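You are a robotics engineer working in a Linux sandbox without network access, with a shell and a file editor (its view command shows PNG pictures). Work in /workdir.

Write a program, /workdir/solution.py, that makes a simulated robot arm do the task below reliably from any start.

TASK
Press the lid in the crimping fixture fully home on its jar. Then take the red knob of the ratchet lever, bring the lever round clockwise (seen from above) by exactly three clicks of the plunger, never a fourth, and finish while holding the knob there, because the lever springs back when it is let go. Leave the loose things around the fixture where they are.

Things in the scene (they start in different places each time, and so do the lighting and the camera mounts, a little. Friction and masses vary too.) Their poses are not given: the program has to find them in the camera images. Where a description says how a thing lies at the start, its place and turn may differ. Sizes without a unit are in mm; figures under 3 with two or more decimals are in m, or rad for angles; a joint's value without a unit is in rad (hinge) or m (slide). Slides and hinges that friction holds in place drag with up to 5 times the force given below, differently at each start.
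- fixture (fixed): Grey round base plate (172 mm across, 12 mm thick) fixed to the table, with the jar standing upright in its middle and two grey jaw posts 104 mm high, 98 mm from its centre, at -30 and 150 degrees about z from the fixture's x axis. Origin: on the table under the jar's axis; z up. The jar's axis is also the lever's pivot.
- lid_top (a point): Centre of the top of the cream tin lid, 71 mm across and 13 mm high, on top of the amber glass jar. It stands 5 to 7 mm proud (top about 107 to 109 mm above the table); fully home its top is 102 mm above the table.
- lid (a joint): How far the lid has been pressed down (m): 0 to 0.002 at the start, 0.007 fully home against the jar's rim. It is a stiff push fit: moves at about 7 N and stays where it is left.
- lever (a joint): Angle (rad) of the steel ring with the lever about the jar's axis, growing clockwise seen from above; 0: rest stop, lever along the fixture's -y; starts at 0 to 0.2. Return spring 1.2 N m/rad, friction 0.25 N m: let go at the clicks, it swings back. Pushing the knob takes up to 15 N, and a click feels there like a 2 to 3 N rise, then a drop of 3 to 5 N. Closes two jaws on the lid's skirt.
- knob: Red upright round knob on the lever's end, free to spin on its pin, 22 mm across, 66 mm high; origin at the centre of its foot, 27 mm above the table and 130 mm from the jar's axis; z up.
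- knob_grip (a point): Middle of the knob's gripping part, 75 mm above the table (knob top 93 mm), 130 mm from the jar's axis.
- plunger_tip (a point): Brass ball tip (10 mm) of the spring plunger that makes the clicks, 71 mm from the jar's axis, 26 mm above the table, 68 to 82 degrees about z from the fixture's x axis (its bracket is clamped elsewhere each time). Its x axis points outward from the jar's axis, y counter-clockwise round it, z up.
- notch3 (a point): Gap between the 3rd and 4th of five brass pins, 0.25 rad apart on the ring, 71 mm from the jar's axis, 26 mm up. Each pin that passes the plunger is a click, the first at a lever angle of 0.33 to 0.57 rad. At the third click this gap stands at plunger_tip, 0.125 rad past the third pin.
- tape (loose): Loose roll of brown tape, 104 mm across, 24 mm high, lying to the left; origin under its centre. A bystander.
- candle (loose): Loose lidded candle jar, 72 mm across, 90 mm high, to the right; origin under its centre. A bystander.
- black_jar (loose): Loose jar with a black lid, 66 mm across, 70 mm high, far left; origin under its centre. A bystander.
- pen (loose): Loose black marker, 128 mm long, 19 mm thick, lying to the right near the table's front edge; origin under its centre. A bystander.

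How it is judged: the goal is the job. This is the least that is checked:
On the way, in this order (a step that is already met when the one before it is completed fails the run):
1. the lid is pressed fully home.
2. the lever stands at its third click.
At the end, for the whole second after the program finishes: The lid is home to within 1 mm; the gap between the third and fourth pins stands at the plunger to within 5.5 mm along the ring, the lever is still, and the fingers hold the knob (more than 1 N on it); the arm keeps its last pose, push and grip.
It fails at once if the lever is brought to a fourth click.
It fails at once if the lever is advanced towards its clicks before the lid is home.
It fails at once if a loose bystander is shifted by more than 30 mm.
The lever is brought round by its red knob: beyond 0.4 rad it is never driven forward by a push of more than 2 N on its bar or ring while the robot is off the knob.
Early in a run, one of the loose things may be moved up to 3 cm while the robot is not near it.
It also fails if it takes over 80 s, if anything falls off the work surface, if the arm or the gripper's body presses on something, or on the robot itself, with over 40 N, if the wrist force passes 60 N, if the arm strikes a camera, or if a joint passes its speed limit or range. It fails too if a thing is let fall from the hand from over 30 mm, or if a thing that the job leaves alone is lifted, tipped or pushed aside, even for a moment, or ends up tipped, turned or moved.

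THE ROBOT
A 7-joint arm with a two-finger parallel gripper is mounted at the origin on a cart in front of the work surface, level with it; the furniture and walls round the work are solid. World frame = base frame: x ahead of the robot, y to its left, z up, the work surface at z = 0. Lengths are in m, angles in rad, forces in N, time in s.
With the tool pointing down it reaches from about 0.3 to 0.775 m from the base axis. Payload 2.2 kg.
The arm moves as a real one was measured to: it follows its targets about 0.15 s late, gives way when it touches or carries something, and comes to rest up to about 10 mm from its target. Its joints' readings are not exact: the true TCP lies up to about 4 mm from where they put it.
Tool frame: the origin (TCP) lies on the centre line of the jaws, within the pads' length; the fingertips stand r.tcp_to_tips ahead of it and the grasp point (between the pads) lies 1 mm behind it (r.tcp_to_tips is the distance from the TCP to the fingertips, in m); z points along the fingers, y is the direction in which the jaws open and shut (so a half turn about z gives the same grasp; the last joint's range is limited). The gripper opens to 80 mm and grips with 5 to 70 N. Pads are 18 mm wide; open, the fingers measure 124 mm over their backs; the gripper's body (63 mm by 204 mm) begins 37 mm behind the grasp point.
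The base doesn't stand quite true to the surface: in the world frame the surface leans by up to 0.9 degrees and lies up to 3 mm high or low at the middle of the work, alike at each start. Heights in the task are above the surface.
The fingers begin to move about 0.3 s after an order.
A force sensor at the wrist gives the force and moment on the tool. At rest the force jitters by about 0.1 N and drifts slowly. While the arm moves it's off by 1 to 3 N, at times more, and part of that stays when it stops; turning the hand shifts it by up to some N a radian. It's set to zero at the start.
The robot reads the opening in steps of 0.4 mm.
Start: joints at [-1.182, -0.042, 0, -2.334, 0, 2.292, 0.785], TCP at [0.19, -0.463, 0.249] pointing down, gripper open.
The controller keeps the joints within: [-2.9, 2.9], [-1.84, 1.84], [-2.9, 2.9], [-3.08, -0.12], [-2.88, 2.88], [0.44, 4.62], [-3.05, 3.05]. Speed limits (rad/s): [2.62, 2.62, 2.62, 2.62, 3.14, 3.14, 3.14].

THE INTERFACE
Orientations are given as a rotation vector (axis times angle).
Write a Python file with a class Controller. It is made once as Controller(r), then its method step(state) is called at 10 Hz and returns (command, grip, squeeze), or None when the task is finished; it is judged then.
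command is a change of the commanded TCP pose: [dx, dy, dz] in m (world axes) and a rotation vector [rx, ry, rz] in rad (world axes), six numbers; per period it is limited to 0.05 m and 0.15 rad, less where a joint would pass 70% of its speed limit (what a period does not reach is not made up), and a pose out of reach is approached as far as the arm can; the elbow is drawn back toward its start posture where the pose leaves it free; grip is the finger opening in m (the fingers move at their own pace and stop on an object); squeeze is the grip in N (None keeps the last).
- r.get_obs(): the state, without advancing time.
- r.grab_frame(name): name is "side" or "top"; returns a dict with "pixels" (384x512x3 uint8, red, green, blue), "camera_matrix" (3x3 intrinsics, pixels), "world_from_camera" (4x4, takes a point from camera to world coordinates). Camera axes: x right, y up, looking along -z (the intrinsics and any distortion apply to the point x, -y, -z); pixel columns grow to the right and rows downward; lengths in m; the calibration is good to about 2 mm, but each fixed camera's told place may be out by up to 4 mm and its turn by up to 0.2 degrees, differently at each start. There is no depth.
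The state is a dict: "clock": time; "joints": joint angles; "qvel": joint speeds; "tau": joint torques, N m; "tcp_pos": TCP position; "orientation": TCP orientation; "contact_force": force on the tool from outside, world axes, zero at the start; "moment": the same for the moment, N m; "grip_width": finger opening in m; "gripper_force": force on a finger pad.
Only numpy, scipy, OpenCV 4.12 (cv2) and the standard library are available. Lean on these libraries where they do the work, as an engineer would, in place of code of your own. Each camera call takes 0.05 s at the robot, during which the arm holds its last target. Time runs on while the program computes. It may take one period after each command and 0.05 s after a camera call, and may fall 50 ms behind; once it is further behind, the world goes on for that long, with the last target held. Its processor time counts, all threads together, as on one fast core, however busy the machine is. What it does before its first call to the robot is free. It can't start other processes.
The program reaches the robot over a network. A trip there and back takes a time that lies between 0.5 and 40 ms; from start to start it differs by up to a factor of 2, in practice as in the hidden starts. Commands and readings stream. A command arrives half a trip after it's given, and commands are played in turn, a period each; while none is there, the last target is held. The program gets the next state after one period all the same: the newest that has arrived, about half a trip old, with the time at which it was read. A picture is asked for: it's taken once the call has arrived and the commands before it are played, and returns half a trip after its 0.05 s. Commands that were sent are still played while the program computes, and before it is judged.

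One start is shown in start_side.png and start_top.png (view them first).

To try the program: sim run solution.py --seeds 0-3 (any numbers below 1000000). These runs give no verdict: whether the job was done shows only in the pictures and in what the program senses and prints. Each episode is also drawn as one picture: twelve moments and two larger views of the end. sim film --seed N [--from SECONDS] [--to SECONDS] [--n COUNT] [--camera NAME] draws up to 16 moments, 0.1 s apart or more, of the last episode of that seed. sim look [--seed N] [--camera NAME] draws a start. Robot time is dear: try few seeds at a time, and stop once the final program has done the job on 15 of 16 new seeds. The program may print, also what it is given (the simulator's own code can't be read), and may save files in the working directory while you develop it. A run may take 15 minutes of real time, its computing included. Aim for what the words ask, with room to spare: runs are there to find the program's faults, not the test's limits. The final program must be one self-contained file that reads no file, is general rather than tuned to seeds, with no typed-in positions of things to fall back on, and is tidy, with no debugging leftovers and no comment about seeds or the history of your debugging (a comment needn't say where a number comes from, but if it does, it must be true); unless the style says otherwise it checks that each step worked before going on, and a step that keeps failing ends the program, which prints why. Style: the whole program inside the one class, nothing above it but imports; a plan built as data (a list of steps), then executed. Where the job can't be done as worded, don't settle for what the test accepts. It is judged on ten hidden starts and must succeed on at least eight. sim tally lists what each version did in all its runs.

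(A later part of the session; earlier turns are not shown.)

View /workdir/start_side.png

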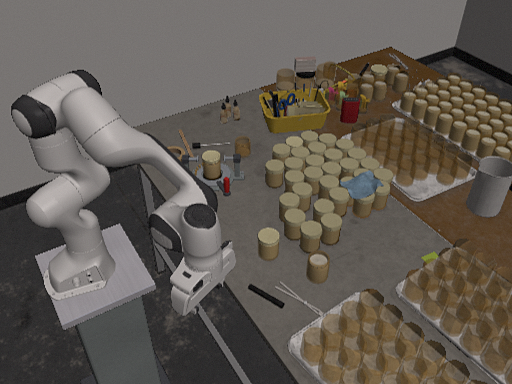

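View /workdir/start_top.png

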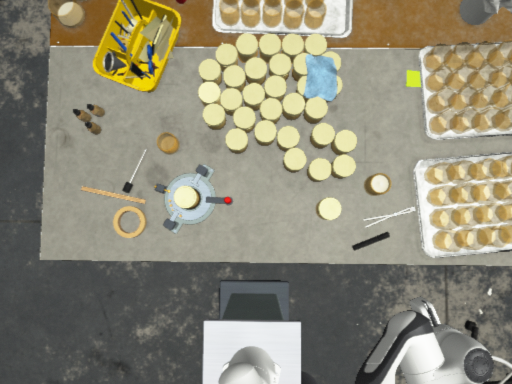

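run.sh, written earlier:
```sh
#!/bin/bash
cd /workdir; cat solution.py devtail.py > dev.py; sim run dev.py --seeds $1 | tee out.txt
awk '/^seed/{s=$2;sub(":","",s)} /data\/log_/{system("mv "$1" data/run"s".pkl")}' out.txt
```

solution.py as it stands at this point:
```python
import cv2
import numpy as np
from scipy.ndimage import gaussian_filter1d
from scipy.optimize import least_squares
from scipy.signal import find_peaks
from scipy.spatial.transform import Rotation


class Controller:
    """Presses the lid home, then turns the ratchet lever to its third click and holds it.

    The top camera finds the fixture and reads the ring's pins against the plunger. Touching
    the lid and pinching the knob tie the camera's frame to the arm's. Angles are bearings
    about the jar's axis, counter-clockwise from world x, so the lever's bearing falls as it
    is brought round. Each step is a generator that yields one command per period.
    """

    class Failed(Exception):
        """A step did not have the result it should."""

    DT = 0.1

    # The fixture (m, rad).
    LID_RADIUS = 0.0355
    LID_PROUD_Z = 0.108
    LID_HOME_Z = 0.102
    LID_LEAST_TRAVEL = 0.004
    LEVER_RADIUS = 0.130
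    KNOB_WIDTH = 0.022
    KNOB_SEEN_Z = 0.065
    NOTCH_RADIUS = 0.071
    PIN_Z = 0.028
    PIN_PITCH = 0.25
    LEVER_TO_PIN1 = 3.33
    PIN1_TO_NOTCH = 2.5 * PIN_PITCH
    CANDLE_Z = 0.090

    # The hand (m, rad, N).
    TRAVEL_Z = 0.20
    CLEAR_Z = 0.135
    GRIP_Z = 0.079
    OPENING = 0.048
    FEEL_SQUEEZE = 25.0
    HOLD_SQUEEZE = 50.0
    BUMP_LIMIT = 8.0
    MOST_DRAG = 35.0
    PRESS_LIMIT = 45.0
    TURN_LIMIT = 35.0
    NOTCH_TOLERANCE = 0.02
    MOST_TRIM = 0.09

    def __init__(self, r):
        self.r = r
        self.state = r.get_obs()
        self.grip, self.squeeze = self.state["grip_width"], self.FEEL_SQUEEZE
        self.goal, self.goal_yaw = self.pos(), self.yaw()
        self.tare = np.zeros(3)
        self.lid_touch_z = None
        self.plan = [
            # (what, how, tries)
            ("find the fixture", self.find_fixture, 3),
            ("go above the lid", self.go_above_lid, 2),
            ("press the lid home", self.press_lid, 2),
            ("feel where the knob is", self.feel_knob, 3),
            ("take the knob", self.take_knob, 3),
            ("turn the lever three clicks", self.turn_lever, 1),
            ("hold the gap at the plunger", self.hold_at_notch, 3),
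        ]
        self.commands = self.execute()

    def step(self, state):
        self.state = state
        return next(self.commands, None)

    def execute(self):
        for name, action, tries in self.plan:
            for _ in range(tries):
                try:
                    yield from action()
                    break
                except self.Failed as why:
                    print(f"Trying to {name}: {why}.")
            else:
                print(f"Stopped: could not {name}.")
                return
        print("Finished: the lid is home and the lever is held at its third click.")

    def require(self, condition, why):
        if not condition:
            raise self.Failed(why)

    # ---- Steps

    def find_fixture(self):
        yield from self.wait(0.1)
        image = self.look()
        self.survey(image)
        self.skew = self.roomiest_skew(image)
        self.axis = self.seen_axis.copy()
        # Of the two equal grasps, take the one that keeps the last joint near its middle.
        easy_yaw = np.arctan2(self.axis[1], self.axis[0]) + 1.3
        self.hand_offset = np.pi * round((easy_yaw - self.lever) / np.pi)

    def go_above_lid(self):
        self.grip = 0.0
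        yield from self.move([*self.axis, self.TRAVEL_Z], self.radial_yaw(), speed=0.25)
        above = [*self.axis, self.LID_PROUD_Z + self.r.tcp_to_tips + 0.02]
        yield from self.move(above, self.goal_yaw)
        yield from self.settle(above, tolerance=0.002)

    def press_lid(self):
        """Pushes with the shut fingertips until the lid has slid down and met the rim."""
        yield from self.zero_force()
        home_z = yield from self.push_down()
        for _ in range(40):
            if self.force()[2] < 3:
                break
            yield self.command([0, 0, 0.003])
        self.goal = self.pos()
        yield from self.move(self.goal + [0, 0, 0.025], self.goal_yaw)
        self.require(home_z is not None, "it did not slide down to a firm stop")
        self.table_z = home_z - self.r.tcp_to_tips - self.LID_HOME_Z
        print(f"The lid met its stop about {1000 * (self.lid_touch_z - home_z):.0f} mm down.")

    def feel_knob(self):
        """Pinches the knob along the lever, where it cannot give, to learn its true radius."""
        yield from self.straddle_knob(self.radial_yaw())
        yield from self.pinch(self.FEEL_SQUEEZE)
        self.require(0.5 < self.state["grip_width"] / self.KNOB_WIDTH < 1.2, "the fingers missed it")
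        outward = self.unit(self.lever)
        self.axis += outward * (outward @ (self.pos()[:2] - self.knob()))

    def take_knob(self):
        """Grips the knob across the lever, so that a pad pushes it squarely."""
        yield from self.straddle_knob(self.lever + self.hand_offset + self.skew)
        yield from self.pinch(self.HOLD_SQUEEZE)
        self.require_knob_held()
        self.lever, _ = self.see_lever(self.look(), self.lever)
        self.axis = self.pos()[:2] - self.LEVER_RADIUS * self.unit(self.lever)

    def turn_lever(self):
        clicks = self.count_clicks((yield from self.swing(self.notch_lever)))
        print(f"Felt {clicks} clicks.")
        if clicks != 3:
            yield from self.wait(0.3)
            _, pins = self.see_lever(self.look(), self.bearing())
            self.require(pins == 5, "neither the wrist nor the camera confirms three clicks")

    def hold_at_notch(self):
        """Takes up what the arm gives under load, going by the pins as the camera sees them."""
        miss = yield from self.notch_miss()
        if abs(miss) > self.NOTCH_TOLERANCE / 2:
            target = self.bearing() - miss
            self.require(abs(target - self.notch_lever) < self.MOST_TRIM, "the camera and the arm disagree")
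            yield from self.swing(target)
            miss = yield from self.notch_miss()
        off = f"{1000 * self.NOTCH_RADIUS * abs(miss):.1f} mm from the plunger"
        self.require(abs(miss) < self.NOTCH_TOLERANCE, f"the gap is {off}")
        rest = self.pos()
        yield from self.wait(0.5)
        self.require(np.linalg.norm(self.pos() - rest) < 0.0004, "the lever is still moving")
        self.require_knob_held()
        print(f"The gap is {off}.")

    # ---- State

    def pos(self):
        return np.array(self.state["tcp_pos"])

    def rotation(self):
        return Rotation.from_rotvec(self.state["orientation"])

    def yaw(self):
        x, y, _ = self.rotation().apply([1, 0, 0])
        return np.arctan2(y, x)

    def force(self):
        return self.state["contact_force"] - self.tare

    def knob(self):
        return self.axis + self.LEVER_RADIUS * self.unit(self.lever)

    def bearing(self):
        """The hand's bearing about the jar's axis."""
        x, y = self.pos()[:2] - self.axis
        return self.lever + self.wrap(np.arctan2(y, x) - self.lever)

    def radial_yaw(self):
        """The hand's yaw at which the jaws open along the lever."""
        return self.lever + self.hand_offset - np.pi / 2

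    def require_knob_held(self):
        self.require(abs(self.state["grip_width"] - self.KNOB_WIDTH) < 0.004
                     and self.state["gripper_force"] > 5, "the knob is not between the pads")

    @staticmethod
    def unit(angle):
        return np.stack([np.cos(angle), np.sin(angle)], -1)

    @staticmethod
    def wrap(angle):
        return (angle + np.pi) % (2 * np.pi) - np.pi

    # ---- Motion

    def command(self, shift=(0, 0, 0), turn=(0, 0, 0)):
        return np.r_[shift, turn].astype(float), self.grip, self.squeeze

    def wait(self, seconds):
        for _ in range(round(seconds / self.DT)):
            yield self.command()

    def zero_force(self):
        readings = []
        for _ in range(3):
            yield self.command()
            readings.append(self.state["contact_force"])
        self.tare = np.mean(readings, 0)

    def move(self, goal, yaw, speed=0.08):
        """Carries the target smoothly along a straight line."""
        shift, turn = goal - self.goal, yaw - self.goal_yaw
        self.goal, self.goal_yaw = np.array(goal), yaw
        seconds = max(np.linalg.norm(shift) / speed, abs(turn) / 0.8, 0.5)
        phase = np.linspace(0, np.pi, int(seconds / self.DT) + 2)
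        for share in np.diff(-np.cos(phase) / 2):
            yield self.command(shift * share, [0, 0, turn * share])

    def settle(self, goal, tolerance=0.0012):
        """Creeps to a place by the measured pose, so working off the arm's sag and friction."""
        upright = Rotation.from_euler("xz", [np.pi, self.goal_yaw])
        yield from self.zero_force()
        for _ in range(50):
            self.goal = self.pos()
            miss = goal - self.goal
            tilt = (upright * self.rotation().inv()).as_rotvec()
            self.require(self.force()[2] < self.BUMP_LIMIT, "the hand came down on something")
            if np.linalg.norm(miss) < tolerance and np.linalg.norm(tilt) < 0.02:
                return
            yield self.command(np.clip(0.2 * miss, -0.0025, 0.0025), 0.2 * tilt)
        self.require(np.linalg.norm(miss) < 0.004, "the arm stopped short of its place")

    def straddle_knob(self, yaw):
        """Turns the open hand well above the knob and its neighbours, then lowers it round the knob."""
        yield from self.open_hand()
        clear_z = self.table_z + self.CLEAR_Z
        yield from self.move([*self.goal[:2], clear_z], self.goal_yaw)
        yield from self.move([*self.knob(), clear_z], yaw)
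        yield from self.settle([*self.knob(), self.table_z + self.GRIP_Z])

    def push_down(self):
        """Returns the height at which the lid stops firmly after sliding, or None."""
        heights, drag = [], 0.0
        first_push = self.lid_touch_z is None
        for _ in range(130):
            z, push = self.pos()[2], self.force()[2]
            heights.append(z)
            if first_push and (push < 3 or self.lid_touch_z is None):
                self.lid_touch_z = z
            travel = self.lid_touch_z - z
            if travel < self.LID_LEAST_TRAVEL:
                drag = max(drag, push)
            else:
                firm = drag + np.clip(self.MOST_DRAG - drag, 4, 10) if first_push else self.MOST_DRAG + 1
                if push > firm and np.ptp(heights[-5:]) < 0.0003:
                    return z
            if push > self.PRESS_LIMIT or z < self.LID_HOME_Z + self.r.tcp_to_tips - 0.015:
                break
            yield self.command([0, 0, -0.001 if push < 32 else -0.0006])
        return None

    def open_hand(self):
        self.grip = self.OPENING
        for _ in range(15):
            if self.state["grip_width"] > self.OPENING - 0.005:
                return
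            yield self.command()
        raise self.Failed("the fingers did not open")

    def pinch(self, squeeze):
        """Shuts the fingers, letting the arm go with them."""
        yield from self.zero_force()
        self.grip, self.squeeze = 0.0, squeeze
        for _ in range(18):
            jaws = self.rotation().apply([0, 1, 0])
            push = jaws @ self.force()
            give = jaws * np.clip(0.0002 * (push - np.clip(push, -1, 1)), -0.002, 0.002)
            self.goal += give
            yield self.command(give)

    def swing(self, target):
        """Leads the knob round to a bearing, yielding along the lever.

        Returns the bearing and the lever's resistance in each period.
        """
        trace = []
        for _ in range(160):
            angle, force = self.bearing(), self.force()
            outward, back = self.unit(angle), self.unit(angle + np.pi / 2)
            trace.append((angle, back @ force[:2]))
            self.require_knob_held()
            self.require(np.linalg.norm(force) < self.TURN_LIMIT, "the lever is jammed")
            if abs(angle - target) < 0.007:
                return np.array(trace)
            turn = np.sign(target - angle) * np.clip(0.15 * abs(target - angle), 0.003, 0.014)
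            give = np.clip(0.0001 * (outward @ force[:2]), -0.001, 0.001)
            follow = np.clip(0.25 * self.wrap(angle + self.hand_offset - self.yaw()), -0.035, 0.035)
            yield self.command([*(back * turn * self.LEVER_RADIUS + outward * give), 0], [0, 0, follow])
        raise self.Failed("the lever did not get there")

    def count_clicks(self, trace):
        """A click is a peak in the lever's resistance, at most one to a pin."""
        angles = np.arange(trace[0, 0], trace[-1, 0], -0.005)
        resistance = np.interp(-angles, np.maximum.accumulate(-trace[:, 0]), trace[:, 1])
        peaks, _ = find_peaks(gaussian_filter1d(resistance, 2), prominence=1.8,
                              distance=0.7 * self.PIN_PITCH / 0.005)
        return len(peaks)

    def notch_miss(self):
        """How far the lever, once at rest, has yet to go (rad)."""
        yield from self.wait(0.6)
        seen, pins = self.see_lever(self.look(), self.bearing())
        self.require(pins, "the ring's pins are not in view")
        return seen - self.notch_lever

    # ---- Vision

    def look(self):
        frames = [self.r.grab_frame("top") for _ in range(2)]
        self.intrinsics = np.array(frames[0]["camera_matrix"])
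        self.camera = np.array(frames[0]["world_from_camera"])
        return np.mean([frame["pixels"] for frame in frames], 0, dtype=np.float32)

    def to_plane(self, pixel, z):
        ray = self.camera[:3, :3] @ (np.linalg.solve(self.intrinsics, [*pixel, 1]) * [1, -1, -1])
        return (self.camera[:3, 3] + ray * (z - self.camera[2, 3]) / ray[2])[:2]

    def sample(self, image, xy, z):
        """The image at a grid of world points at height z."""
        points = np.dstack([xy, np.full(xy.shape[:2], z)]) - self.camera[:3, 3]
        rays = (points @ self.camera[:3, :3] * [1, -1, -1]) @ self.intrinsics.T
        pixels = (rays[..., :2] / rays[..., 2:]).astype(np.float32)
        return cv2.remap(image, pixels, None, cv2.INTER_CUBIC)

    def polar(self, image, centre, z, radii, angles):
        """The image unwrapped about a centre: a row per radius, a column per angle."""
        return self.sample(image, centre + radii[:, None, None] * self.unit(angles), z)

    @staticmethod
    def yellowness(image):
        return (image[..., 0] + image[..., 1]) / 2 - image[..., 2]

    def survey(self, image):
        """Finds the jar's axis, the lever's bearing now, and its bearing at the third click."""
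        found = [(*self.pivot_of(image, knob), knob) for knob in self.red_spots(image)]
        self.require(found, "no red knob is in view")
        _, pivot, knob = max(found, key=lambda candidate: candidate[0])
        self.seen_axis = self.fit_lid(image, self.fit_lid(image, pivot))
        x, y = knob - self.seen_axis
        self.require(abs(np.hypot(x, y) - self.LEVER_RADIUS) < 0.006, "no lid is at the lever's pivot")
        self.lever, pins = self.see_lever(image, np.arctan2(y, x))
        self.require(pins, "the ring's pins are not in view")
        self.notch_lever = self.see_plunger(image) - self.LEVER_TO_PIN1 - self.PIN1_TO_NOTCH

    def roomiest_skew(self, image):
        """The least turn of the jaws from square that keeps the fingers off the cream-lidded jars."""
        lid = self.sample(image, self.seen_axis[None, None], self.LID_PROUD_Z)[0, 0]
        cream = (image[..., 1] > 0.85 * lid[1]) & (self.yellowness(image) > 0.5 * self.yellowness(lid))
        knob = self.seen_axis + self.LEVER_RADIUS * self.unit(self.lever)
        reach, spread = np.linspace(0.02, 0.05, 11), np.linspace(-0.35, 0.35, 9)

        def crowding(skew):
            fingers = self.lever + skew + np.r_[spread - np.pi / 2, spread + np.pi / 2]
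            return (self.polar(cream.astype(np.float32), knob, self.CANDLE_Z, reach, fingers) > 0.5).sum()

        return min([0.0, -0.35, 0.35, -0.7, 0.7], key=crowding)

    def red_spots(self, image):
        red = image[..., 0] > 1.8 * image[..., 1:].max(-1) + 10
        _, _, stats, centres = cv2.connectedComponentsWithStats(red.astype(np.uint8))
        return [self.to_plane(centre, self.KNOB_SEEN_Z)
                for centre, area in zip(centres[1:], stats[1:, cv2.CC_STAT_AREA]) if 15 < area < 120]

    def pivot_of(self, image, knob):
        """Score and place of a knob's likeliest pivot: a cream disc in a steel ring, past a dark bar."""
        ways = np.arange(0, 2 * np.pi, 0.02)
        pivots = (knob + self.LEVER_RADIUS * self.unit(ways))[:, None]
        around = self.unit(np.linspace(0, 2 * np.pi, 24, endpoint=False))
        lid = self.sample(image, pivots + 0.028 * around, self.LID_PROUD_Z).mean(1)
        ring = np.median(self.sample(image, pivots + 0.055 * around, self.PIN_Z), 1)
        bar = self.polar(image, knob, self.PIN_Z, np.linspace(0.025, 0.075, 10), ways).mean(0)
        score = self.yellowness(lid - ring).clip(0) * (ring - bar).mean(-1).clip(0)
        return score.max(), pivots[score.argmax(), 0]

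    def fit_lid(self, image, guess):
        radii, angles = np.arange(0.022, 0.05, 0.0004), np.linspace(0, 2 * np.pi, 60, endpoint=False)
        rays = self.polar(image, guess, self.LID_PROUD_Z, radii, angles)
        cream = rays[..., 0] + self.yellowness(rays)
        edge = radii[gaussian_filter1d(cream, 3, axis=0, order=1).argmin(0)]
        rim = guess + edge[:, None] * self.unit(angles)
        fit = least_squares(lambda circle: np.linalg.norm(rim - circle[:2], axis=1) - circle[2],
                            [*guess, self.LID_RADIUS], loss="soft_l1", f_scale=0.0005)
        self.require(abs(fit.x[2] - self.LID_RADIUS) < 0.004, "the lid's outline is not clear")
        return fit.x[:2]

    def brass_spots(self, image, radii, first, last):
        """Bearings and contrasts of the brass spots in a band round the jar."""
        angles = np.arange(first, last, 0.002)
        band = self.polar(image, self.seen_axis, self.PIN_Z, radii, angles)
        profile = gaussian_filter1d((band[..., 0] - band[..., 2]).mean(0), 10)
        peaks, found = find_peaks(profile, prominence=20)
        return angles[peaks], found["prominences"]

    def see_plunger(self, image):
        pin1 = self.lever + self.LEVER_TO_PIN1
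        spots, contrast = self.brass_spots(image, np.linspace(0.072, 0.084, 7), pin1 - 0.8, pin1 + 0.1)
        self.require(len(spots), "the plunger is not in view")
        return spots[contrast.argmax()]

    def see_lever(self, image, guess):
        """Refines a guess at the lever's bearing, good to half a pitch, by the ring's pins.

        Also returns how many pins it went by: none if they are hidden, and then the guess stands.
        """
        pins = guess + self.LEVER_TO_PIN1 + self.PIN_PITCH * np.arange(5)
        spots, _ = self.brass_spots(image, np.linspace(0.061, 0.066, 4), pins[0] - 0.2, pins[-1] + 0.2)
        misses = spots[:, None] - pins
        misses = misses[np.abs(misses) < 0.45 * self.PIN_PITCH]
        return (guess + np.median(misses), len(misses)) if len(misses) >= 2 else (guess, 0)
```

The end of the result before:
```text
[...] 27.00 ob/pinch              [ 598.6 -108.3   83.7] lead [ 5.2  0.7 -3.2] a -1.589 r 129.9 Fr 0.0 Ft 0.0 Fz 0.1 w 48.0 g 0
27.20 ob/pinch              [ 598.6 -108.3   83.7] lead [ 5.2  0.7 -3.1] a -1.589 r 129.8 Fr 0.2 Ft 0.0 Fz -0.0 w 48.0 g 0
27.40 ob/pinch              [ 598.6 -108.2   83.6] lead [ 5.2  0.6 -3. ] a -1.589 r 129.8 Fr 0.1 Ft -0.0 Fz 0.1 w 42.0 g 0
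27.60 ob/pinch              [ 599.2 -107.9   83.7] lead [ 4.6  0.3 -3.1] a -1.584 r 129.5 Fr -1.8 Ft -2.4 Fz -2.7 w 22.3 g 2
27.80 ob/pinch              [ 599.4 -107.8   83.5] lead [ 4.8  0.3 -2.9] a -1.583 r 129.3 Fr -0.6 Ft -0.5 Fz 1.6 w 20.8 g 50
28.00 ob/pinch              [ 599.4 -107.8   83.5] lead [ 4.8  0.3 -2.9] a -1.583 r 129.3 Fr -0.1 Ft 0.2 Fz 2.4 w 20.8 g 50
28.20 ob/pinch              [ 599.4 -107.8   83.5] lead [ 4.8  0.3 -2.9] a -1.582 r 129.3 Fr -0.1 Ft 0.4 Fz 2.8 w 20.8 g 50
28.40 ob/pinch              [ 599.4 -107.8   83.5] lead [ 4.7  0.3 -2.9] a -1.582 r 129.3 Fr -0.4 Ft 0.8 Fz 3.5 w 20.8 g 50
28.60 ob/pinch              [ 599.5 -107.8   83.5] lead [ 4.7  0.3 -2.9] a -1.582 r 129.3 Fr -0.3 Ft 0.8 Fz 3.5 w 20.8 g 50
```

```bash
cd /workdir; sed -i 's/GRIP_Z = 0.079/GRIP_Z = 0.077/' solution.py; sed -n 1,150p solution.py; ./run.sh 200-203 | grep -v -e data/ -e drawn; ./run.sh 204-207 | grep -v -e data/ -e drawn; python3 summ.py 20{0..7}
```

View /workdir/z.png

```text
import cv2
import numpy as np
from scipy.ndimage import gaussian_filter1d
from scipy.optimize import least_squares
from scipy.signal import find_peaks
from scipy.spatial.transform import Rotation


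class Controller:
    """Presses the lid home, then turns the ratchet lever to its third click and holds it.

    The top camera finds the fixture and reads the ring's pins against the plunger. Touching
    the lid and pinching the knob tie the camera's frame to the arm's. Angles are bearings
    about the jar's axis, counter-clockwise from world x, so the lever's bearing falls as it
    is brought round. Each step is a generator that yields one command per period.
    """

    class Failed(Exception):
        """A step did not have the result it should."""

    DT = 0.1

    # The fixture (m, rad).
    LID_RADIUS = 0.0355
    LID_PROUD_Z = 0.108
    LID_HOME_Z = 0.102
    LID_LEAST_TRAVEL = 0.004
    LEVER_RADIUS = 0.130
    KNOB_WIDTH = 0.022
    KNOB_SEEN_Z = 0.065
    NOTCH_RADIUS = 0.071
    PIN_Z = 0.028
    PIN_PITCH = 0.25
    LEVER_TO_PIN1 = 3.33
    PIN1_TO_NOTCH = 2.5 * PIN_PITCH
    CANDLE_Z = 0.090

    # The hand (m, rad, N).
    TRAVEL_Z = 0.20
    CLEAR_Z = 0.135
    GRIP_Z = 0.077
    OPENING = 0.048
    FEEL_SQUEEZE = 25.0
    HOLD_SQUEEZE = 50.0
    BUMP_LIMIT = 8.0
    MOST_DRAG = 35.0
    PRESS_LIMIT = 45.0
    TURN_LIMIT = 35.0
    NOTCH_TOLERANCE = 0.02
    MOST_TRIM = 0.09

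    def __init__(self, r):
        self.r = r
        self.state = r.get_obs()
        self.grip, self.squeeze = self.state["grip_width"], self.FEEL_SQUEEZE
        self.goal, self.goal_yaw = self.pos(), self.yaw()
        self.tare = np.zeros(3)
        self.lid_touch_z = None
        self.plan = [
            # (what, how, tries)
            ("find the fixture", self.find_fixture, 3),
            ("go above the lid", self.go_above_lid, 2),
            ("press the lid home", self.press_lid, 2),
            ("feel where the knob is", self.feel_knob, 3),
            ("take the knob", self.take_knob, 3),
            ("turn the lever three clicks", self.turn_lever, 1),
            ("hold the gap at the plunger", self.hold_at_notch, 3),
        ]
        self.commands = self.execute()

    def step(self, state):
        self.state = state
        return next(self.commands, None)

    def execute(self):
        for name, action, tries in self.plan:
            for _ in range(tries):
                try:
                    yield from action()
                    break
                except self.Failed as why:
                    print(f"Trying to {name}: {why}.")
            else:
                print(f"Stopped: could not {name}.")
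                return
        print("Finished: the lid is home and the lever is held at its third click.")

    def require(self, condition, why):
        if not condition:
            raise self.Failed(why)

    # ---- Steps

    def find_fixture(self):
        yield from self.wait(0.1)
        image = self.look()
        self.survey(image)
        self.skew = self.roomiest_skew(image)
        self.axis = self.seen_axis.copy()
        # Of the two equal grasps, take the one that keeps the last joint near its middle.
        easy_yaw = np.arctan2(self.axis[1], self.axis[0]) + 1.3
        self.hand_offset = np.pi * round((easy_yaw - self.lever) / np.pi)

    def go_above_lid(self):
        self.grip = 0.0
        yield from self.move([*self.axis, self.TRAVEL_Z], self.radial_yaw(), speed=0.25)
        above = [*self.axis, self.LID_PROUD_Z + self.r.tcp_to_tips + 0.02]
        yield from self.move(above, self.goal_yaw)
        yield from self.settle(above, tolerance=0.002)

    def press_lid(self):
        """Pushes with the shut fingertips until the lid has slid down and met the rim."""
        yield from self.zero_force()
        home_z = yield from self.push_down()
        for _ in range(40):
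            if self.force()[2] < 3:
                break
            yield self.command([0, 0, 0.003])
        self.goal = self.pos()
        yield from self.move(self.goal + [0, 0, 0.025], self.goal_yaw)
        self.require(home_z is not None, "it did not slide down to a firm stop")
        self.table_z = home_z - self.r.tcp_to_tips - self.LID_HOME_Z
        print(f"The lid met its stop about {1000 * (self.lid_touch_z - home_z):.0f} mm down.")

    def feel_knob(self):
        """Pinches the knob along the lever, where it cannot give, to learn its true radius."""
        yield from self.straddle_knob(self.radial_yaw())
        yield from self.pinch(self.FEEL_SQUEEZE)
        self.require(0.5 < self.state["grip_width"] / self.KNOB_WIDTH < 1.2, "the fingers missed it")
        outward = self.unit(self.lever)
        self.axis += outward * (outward @ (self.pos()[:2] - self.knob()))

    def take_knob(self):
        """Grips the knob across the lever, so that a pad pushes it squarely."""
        yield from self.straddle_knob(self.lever + self.hand_offset + self.skew)
        yield from self.pinch(self.HOLD_SQUEEZE)
        self.require_knob_held()
        self.lever, _ = self.see_lever(self.look(), self.lever)
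        self.axis = self.pos()[:2] - self.LEVER_RADIUS * self.unit(self.lever)

    def turn_lever(self):
        clicks = self.count_clicks((yield from self.swing(self.notch_lever)))
        print(f"Felt {clicks} clicks.")
        if clicks != 3:
            yield from self.wait(0.3)
            _, pins = self.see_lever(self.look(), self.bearing())
            self.require(pins == 5, "neither the wrist nor the camera confirms three clicks")

    def hold_at_notch(self):
        """Takes up what the arm gives under load, going by the pins as the camera sees them."""
seed 200: ran (42.51 s)
  peaks (forces smoothed over 0.04 s; joint_speed as a share of its limit): {'wrist_N': 24.78, 'joint_speed': 0.37}
  printed:
    The lid met its stop about 8 mm down.
    Felt 3 clicks.
    The gap is 0.1 mm from the plunger.
    Finished: the lid is home and the lever is held at its third click.
seed 201: ran (40.51 s)
  peaks (forces smoothed over 0.04 s; joint_speed as a share of its limit): {'wrist_N': 20.51, 'joint_speed': 0.37}
  printed:
    The lid met its stop about 6 mm down.
    Felt 3 clicks.
    The gap is 0.3 mm from the plunger.
    Finished: the lid is home and the lever is held at its third click.
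seed 202: ran (40.61 s)
  peaks (forces smoothed over 0.04 s; joint_speed as a share of its limit): {'wrist_N': 25.16, 'joint_speed': 0.39}
  printed:
    The lid met its stop about 7 mm down.
    Felt 3 clicks.
    The gap is 0.2 mm from the plunger.
    Finished: the lid is home and the lever is held at its third click.
seed 203: ran (41.21 s)
  peaks (forces smoothed over 0.04 s; joint_speed as a share of its limit): {'wrist_N': 26.08, 'joint_speed': 0.39}
  printed:
    The lid met its stop about 7 mm down.
    Felt 3 clicks.
    The gap is 0.1 mm from the plunger.
    Finished: the lid is home and the lever is held at its third click.
4 run
seed 204: ran (42.31 s)
  peaks (forces smoothed over 0.04 s; joint_speed as a share of its limit): {'wrist_N': 24.76, 'joint_speed': 0.38}
  printed:
    The lid met its stop about 7 mm down.
    Felt 3 clicks.
    The gap is 0.3 mm from the plunger.
    Finished: the lid is home and the lever is held at its third click.
seed 205: ran (40.31 s)
  peaks (forces smoothed over 0.04 s; joint_speed as a share of its limit): {'wrist_N': 25.49, 'joint_speed': 0.38}
  printed:
    The lid met its stop about 8 mm down.
    Felt 3 clicks.
    The gap is 0.0 mm from the plunger.
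    Finished: the lid is home and the lever is held at its third click.
seed 206: ran (39.61 s)
  peaks (forces smoothed over 0.04 s; joint_speed as a share of its limit): {'wrist_N': 25.27, 'joint_speed': 0.39}
  printed:
    The lid met its stop about 6 mm down.
    Felt 3 clicks.
    The gap is 0.1 mm from the plunger.
    Finished: the lid is home and the lever is held at its third click.
seed 207: ran (40.01 s)
  peaks (forces smoothed over 0.04 s; joint_speed as a share of its limit): {'wrist_N': 23.48, 'joint_speed': 0.39}
  printed:
    The lid met its stop about 7 mm down.
    Felt 3 clicks.
    The gap is 0.0 mm from the plunger.
    Finished: the lid is home and the lever is held at its third click.
4 run
200 axis [0.575 0.151] off [2.5 0.9] tz 5.5 turn 1.00 trim 0.036 r 129.9..131.6 Fr -3.5..2.2 Fz 2.8..8.8 pinchF 4.5 freeF 2.5 gz 78.3 w 21.2 q4 -2.62 q7 -0.35..1.49
201 axis [0.599 0.1  ] off [ 2.9 -4.1] tz 5.0 turn 0.86 trim 0.025 r 130.0..130.9 Fr -2.5..1.6 Fz 2.3..8.1 pinchF 4.9 freeF 3.5 gz 77.6 w 21.2 q4 -2.57 q7 -0.54..1.31
202 axis [0.48  0.092] off [-1.4  0.1] tz 5.0 turn 0.94 trim 0.025 r 129.8..130.0 Fr -3.4..1.0 Fz 0.9..10.1 pinchF 1.2 freeF 3.0 gz 77.9 w 21.2 q4 -2.84 q7 -0.69..1.21
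203 axis [0.533 0.066] off [ 3.2 -7.5] tz 4.5 turn 0.94 trim 0.025 r 129.9..130.8 Fr -2.4..1.3 Fz 3.6..9.3 pinchF 5.2 freeF 3.3 gz 78.1 w 21.2 q4 -2.69 q7 -0.49..1.40
204 axis [0.537 0.237] off [-0.8  3.2] tz 6.4 turn 0.94 trim 0.033 r 129.9..131.8 Fr -8.3..3.4 Fz -2.2..8.3 pinchF 4.0 freeF 3.2 gz 78.5 w 21.2 q4 -2.72 q7 -0.14..1.70
205 axis [0.581 0.099] off [ 4.6 -3. ] tz 4.9 turn 0.75 trim 0.032 r 129.9..131.9 Fr -2.3..2.1 Fz 2.6..7.9 pinchF 4.2 freeF 3.8 gz 77.9 w 21.2 q4 -2.58 q7 -0.33..1.50
206 axis [0.498 0.079] off [ 2.1 -1.4] tz 4.8 turn 0.80 trim 0.024 r 130.0..130.3 Fr -2.9..1.9 Fz 2.9..10.3 pinchF 4.5 freeF 3.0 gz 78.0 w 21.2 q4 -2.79 q7 -0.53..1.36
207 axis [0.476 0.165] off [7.7 1.1] tz 5.8 turn 0.84 trim 0.031 r 130.0..130.5 Fr -3.2..2.4 Fz 3.0..10.0 pinchF 5.1 freeF 3.4 gz 78.0 w 21.2 q4 -2.78 q7 -0.44..1.44
```

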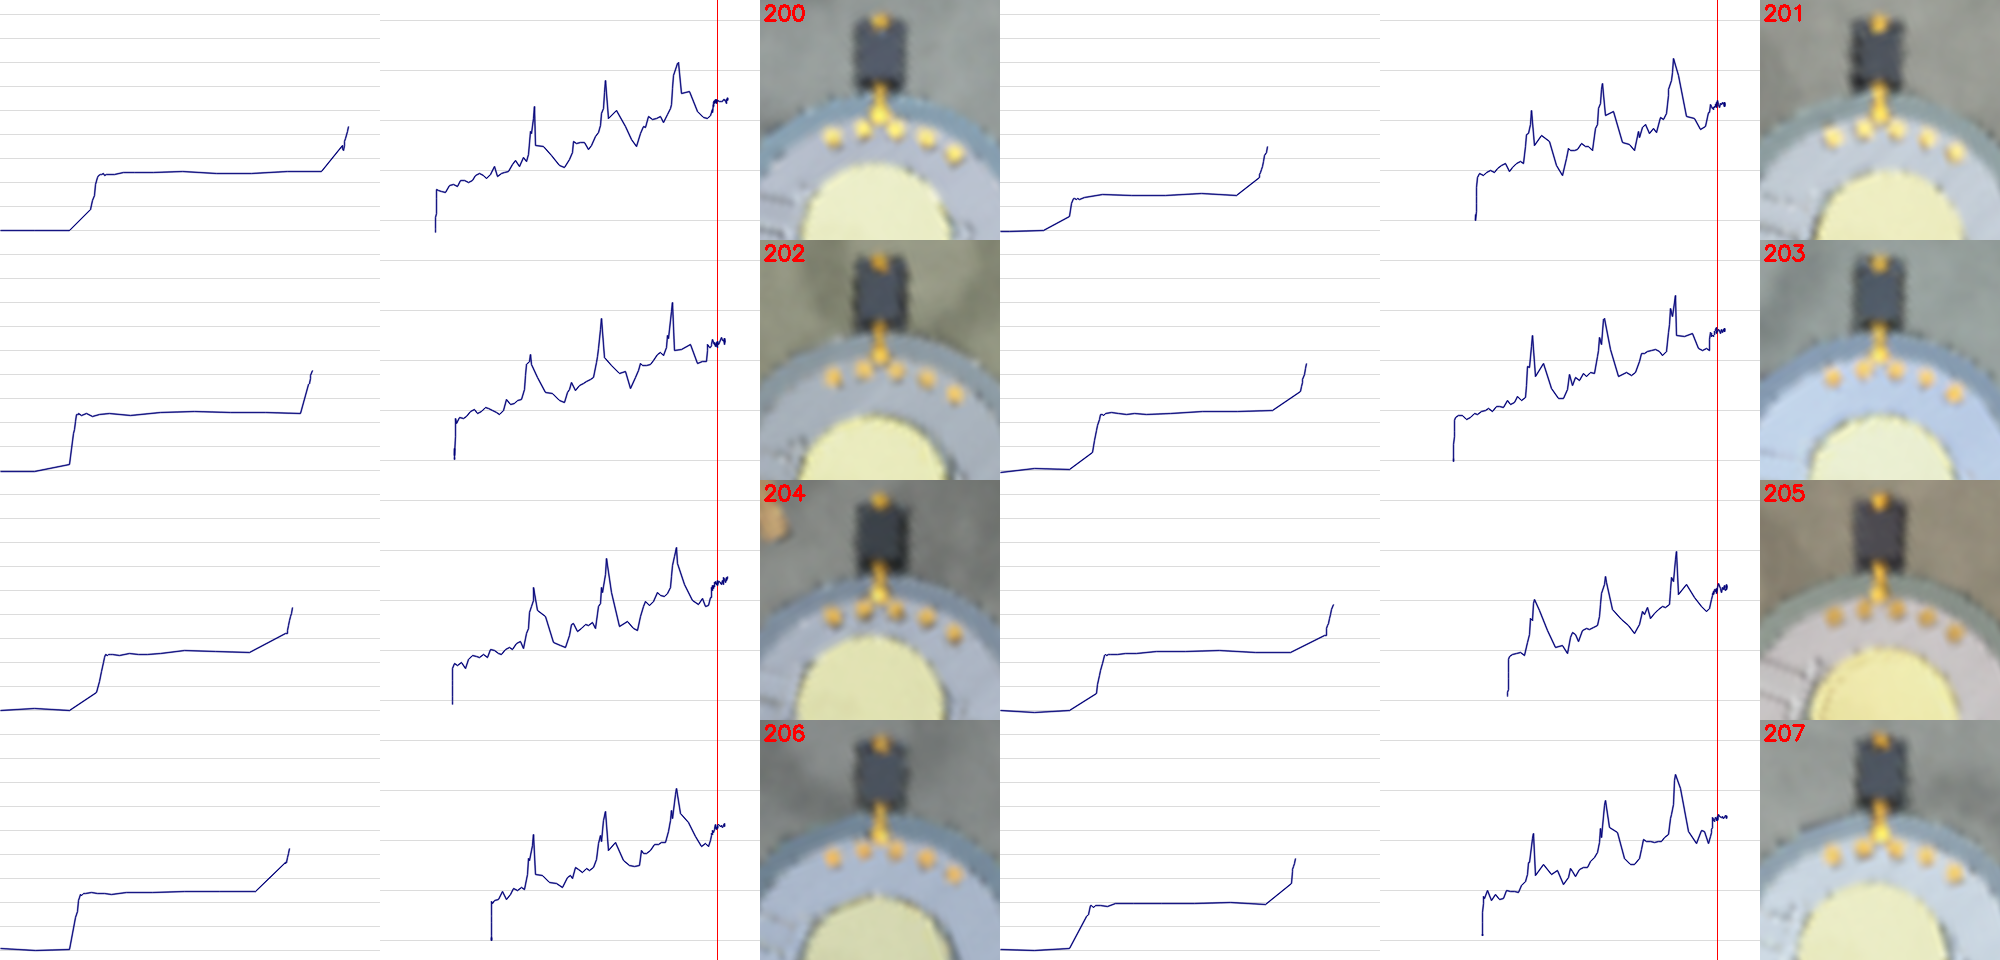

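```bash
cd /workdir; sim run solution.py --seeds 300-303; sim run solution.py --seeds 304-307; sim tally
```

```text
seed 300: ran (41.11 s)
  peaks (forces smoothed over 0.04 s; joint_speed as a share of its limit): {'wrist_N': 26.15, 'joint_speed': 0.39}
  printed:
    The lid met its stop about 7 mm down.
    Felt 3 clicks.
    The gap is 0.1 mm from the plunger.
    Finished: the lid is home and the lever is held at its third click.
seed 301: ran (42.21 s)
  peaks (forces smoothed over 0.04 s; joint_speed as a share of its limit): {'wrist_N': 24.92, 'joint_speed': 0.37}
  printed:
    The lid met its stop about 8 mm down.
    Felt 3 clicks.
    The gap is 0.0 mm from the plunger.
    Finished: the lid is home and the lever is held at its third click.
seed 302: ran (42.21 s)
  peaks (forces smoothed over 0.04 s; joint_speed as a share of its limit): {'wrist_N': 25.1, 'joint_speed': 0.37}
  printed:
    The lid met its stop about 6 mm down.
    Felt 3 clicks.
    The gap is 0.1 mm from the plunger.
    Finished: the lid is home and the lever is held at its third click.
seed 303: ran (43.21 s)
  peaks (forces smoothed over 0.04 s; joint_speed as a share of its limit): {'wrist_N': 25.23, 'joint_speed': 0.37}
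  printed:
    The lid met its stop about 8 mm down.
    Felt 3 clicks.
    The gap is 0.3 mm from the plunger.
    Finished: the lid is home and the lever is held at its third click.
seed 300 drawn, picture: /workdir/pics/film_34_300.png
seed 301 drawn, picture: /workdir/pics/film_34_301.png
seed 302 drawn, picture: /workdir/pics/film_34_302.png
seed 303 drawn, picture: /workdir/pics/film_34_303.png
4 run
seed 304: ran (41.61 s)
  peaks (forces smoothed over 0.04 s; joint_speed as a share of its limit): {'wrist_N': 25.12, 'joint_speed': 0.39}
  printed:
    The lid met its stop about 7 mm down.
    Felt 3 clicks.
    The gap is 0.1 mm from the plunger.
    Finished: the lid is home and the lever is held at its third click.
seed 305: ran (41.61 s)
  peaks (forces smoothed over 0.04 s; joint_speed as a share of its limit): {'wrist_N': 24.99, 'joint_speed': 0.37}
  printed:
    The lid met its stop about 8 mm down.
    Felt 3 clicks.
    The gap is 0.7 mm from the plunger.
    Finished: the lid is home and the lever is held at its third click.
seed 306: ran (41.71 s)
  peaks (forces smoothed over 0.04 s; joint_speed as a share of its limit): {'wrist_N': 24.51, 'joint_speed': 0.37}
  printed:
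    The lid met its stop about 8 mm down.
    Felt 3 clicks.
    The gap is 0.1 mm from the plunger.
    Finished: the lid is home and the lever is held at its third click.
seed 307: ran (42.31 s)
  peaks (forces smoothed over 0.04 s; joint_speed as a share of its limit): {'wrist_N': 25.15, 'joint_speed': 0.37}
  printed:
    The lid met its stop about 7 mm down.
    Felt 3 clicks.
    The gap is 0.6 mm from the plunger.
    Finished: the lid is home and the lever is held at its third click.
seed 304 drawn, picture: /workdir/pics/film_38_304.png
seed 305 drawn, picture: /workdir/pics/film_38_305.png
seed 306 drawn, picture: /workdir/pics/film_38_306.png
seed 307 drawn, picture: /workdir/pics/film_38_307.png
4 run
version 1, cap.py: 8 runs, on seeds 0-7; peak wrist force 0 N, highest fall 0 mm, largest shift of a thing to be left alone 0 mm
version 2, dev.py: 1 runs, on seeds 0; peak wrist force 41 N, highest fall 0 mm, largest shift of a thing to be left alone 0 mm
version 3, dev.py: 4 runs, on seeds 1-4; peak wrist force 26 N, highest fall 0 mm, largest shift of a thing to be left alone 0 mm
version 4, dev.py: 8 runs, on seeds 100-107; peak wrist force 26 N, highest fall 0 mm, largest shift of a thing to be left alone 0 mm
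version 5, dev.py: 1 runs, on seeds 103; peak wrist force 25 N, highest fall 0 mm, largest shift of a thing to be left alone 0 mm
version 6, dev.py: 8 runs, on seeds 200-207; peak wrist force 26 N, highest fall 0 mm, largest shift of a thing to be left alone 0 mm
version 7, solution.py as it stands: 8 runs, on seeds 300-307; peak wrist force 26 N, highest fall 0 mm, largest shift of a thing to be left alone 0 mm
```

```bash
cd /workdir; python3 -c "
import cv2,numpy as np
T=[cv2.resize(cv2.imread(f'pics/film_{34 if s<304 else 38}_{s}.png')[830:1030,150:400],None,fx=2,fy=2,interpolation=cv2.INTER_CUBIC) for s in range(300,308)]
cv2.imwrite('z.png',np.vstack([np.hstack(T[:4]),np.hstack(T[4:])]))"; rm -f dev.py cap.py vis.py view.py off.py z2.png out.txt; grep -n "print\|seed" solution.py
```

View /workdir/z.png

```text
82:                    print(f"Trying to {name}: {why}.")
84:                print(f"Stopped: could not {name}.")
86:        print("Finished: the lid is home and the lever is held at its third click.")
123:        print(f"The lid met its stop about {1000 * (self.lid_touch_z - home_z):.0f} mm down.")
143:        print(f"Felt {clicks} clicks.")
163:        print(f"The gap is {off}.")
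```

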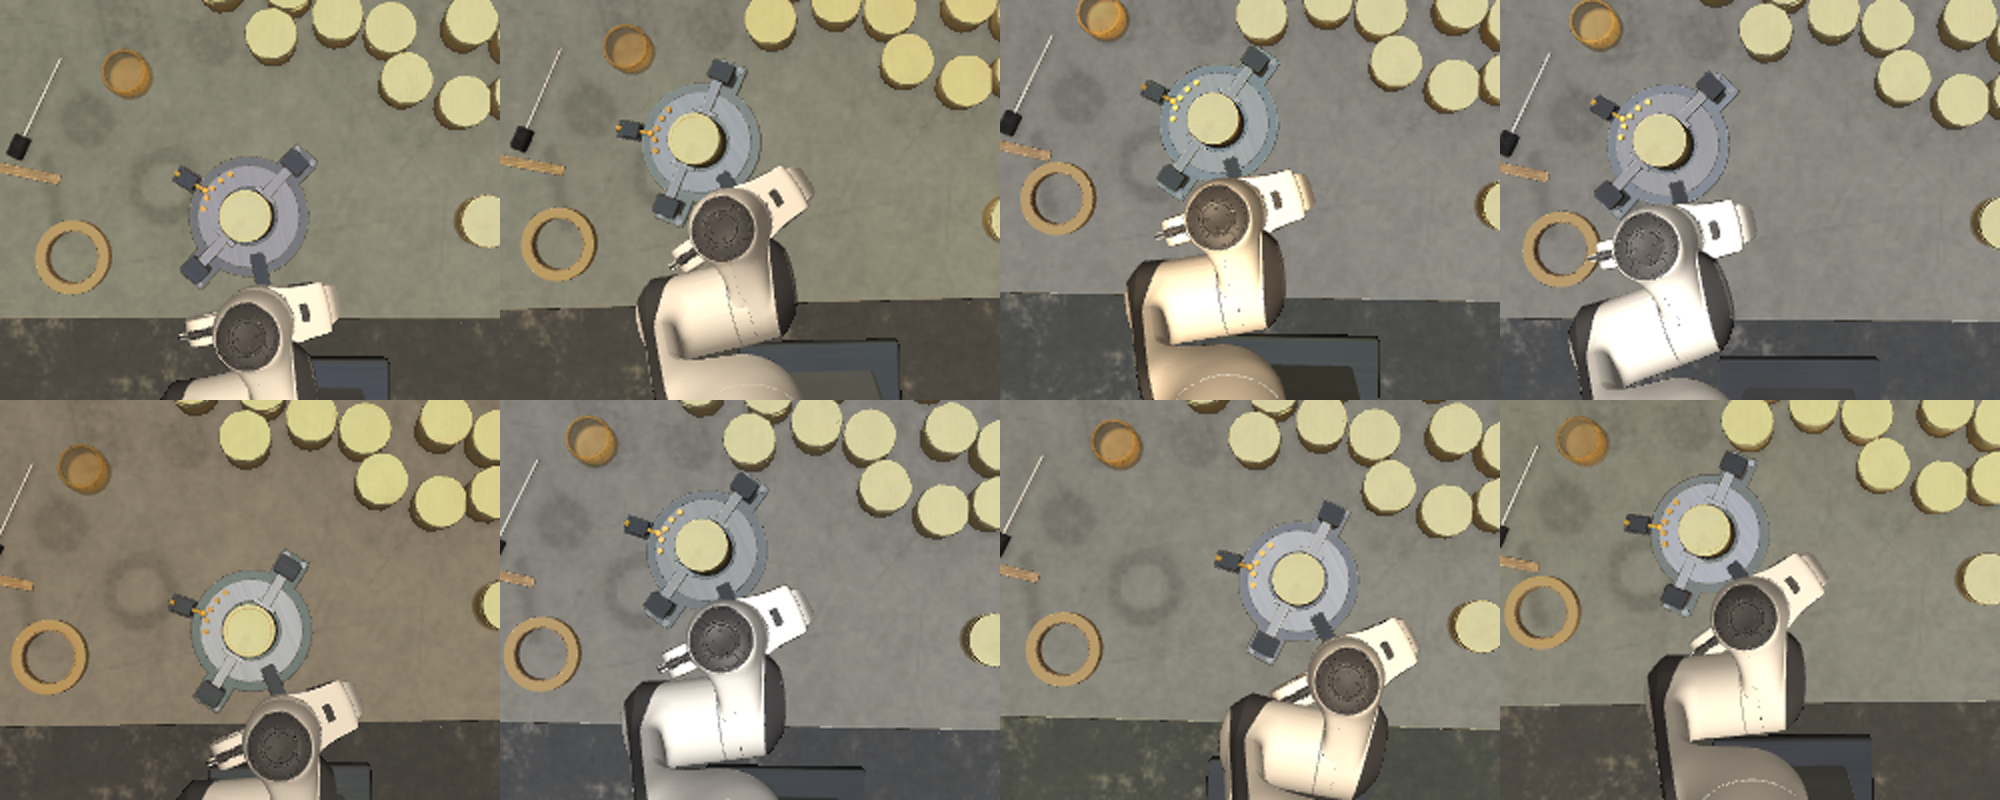

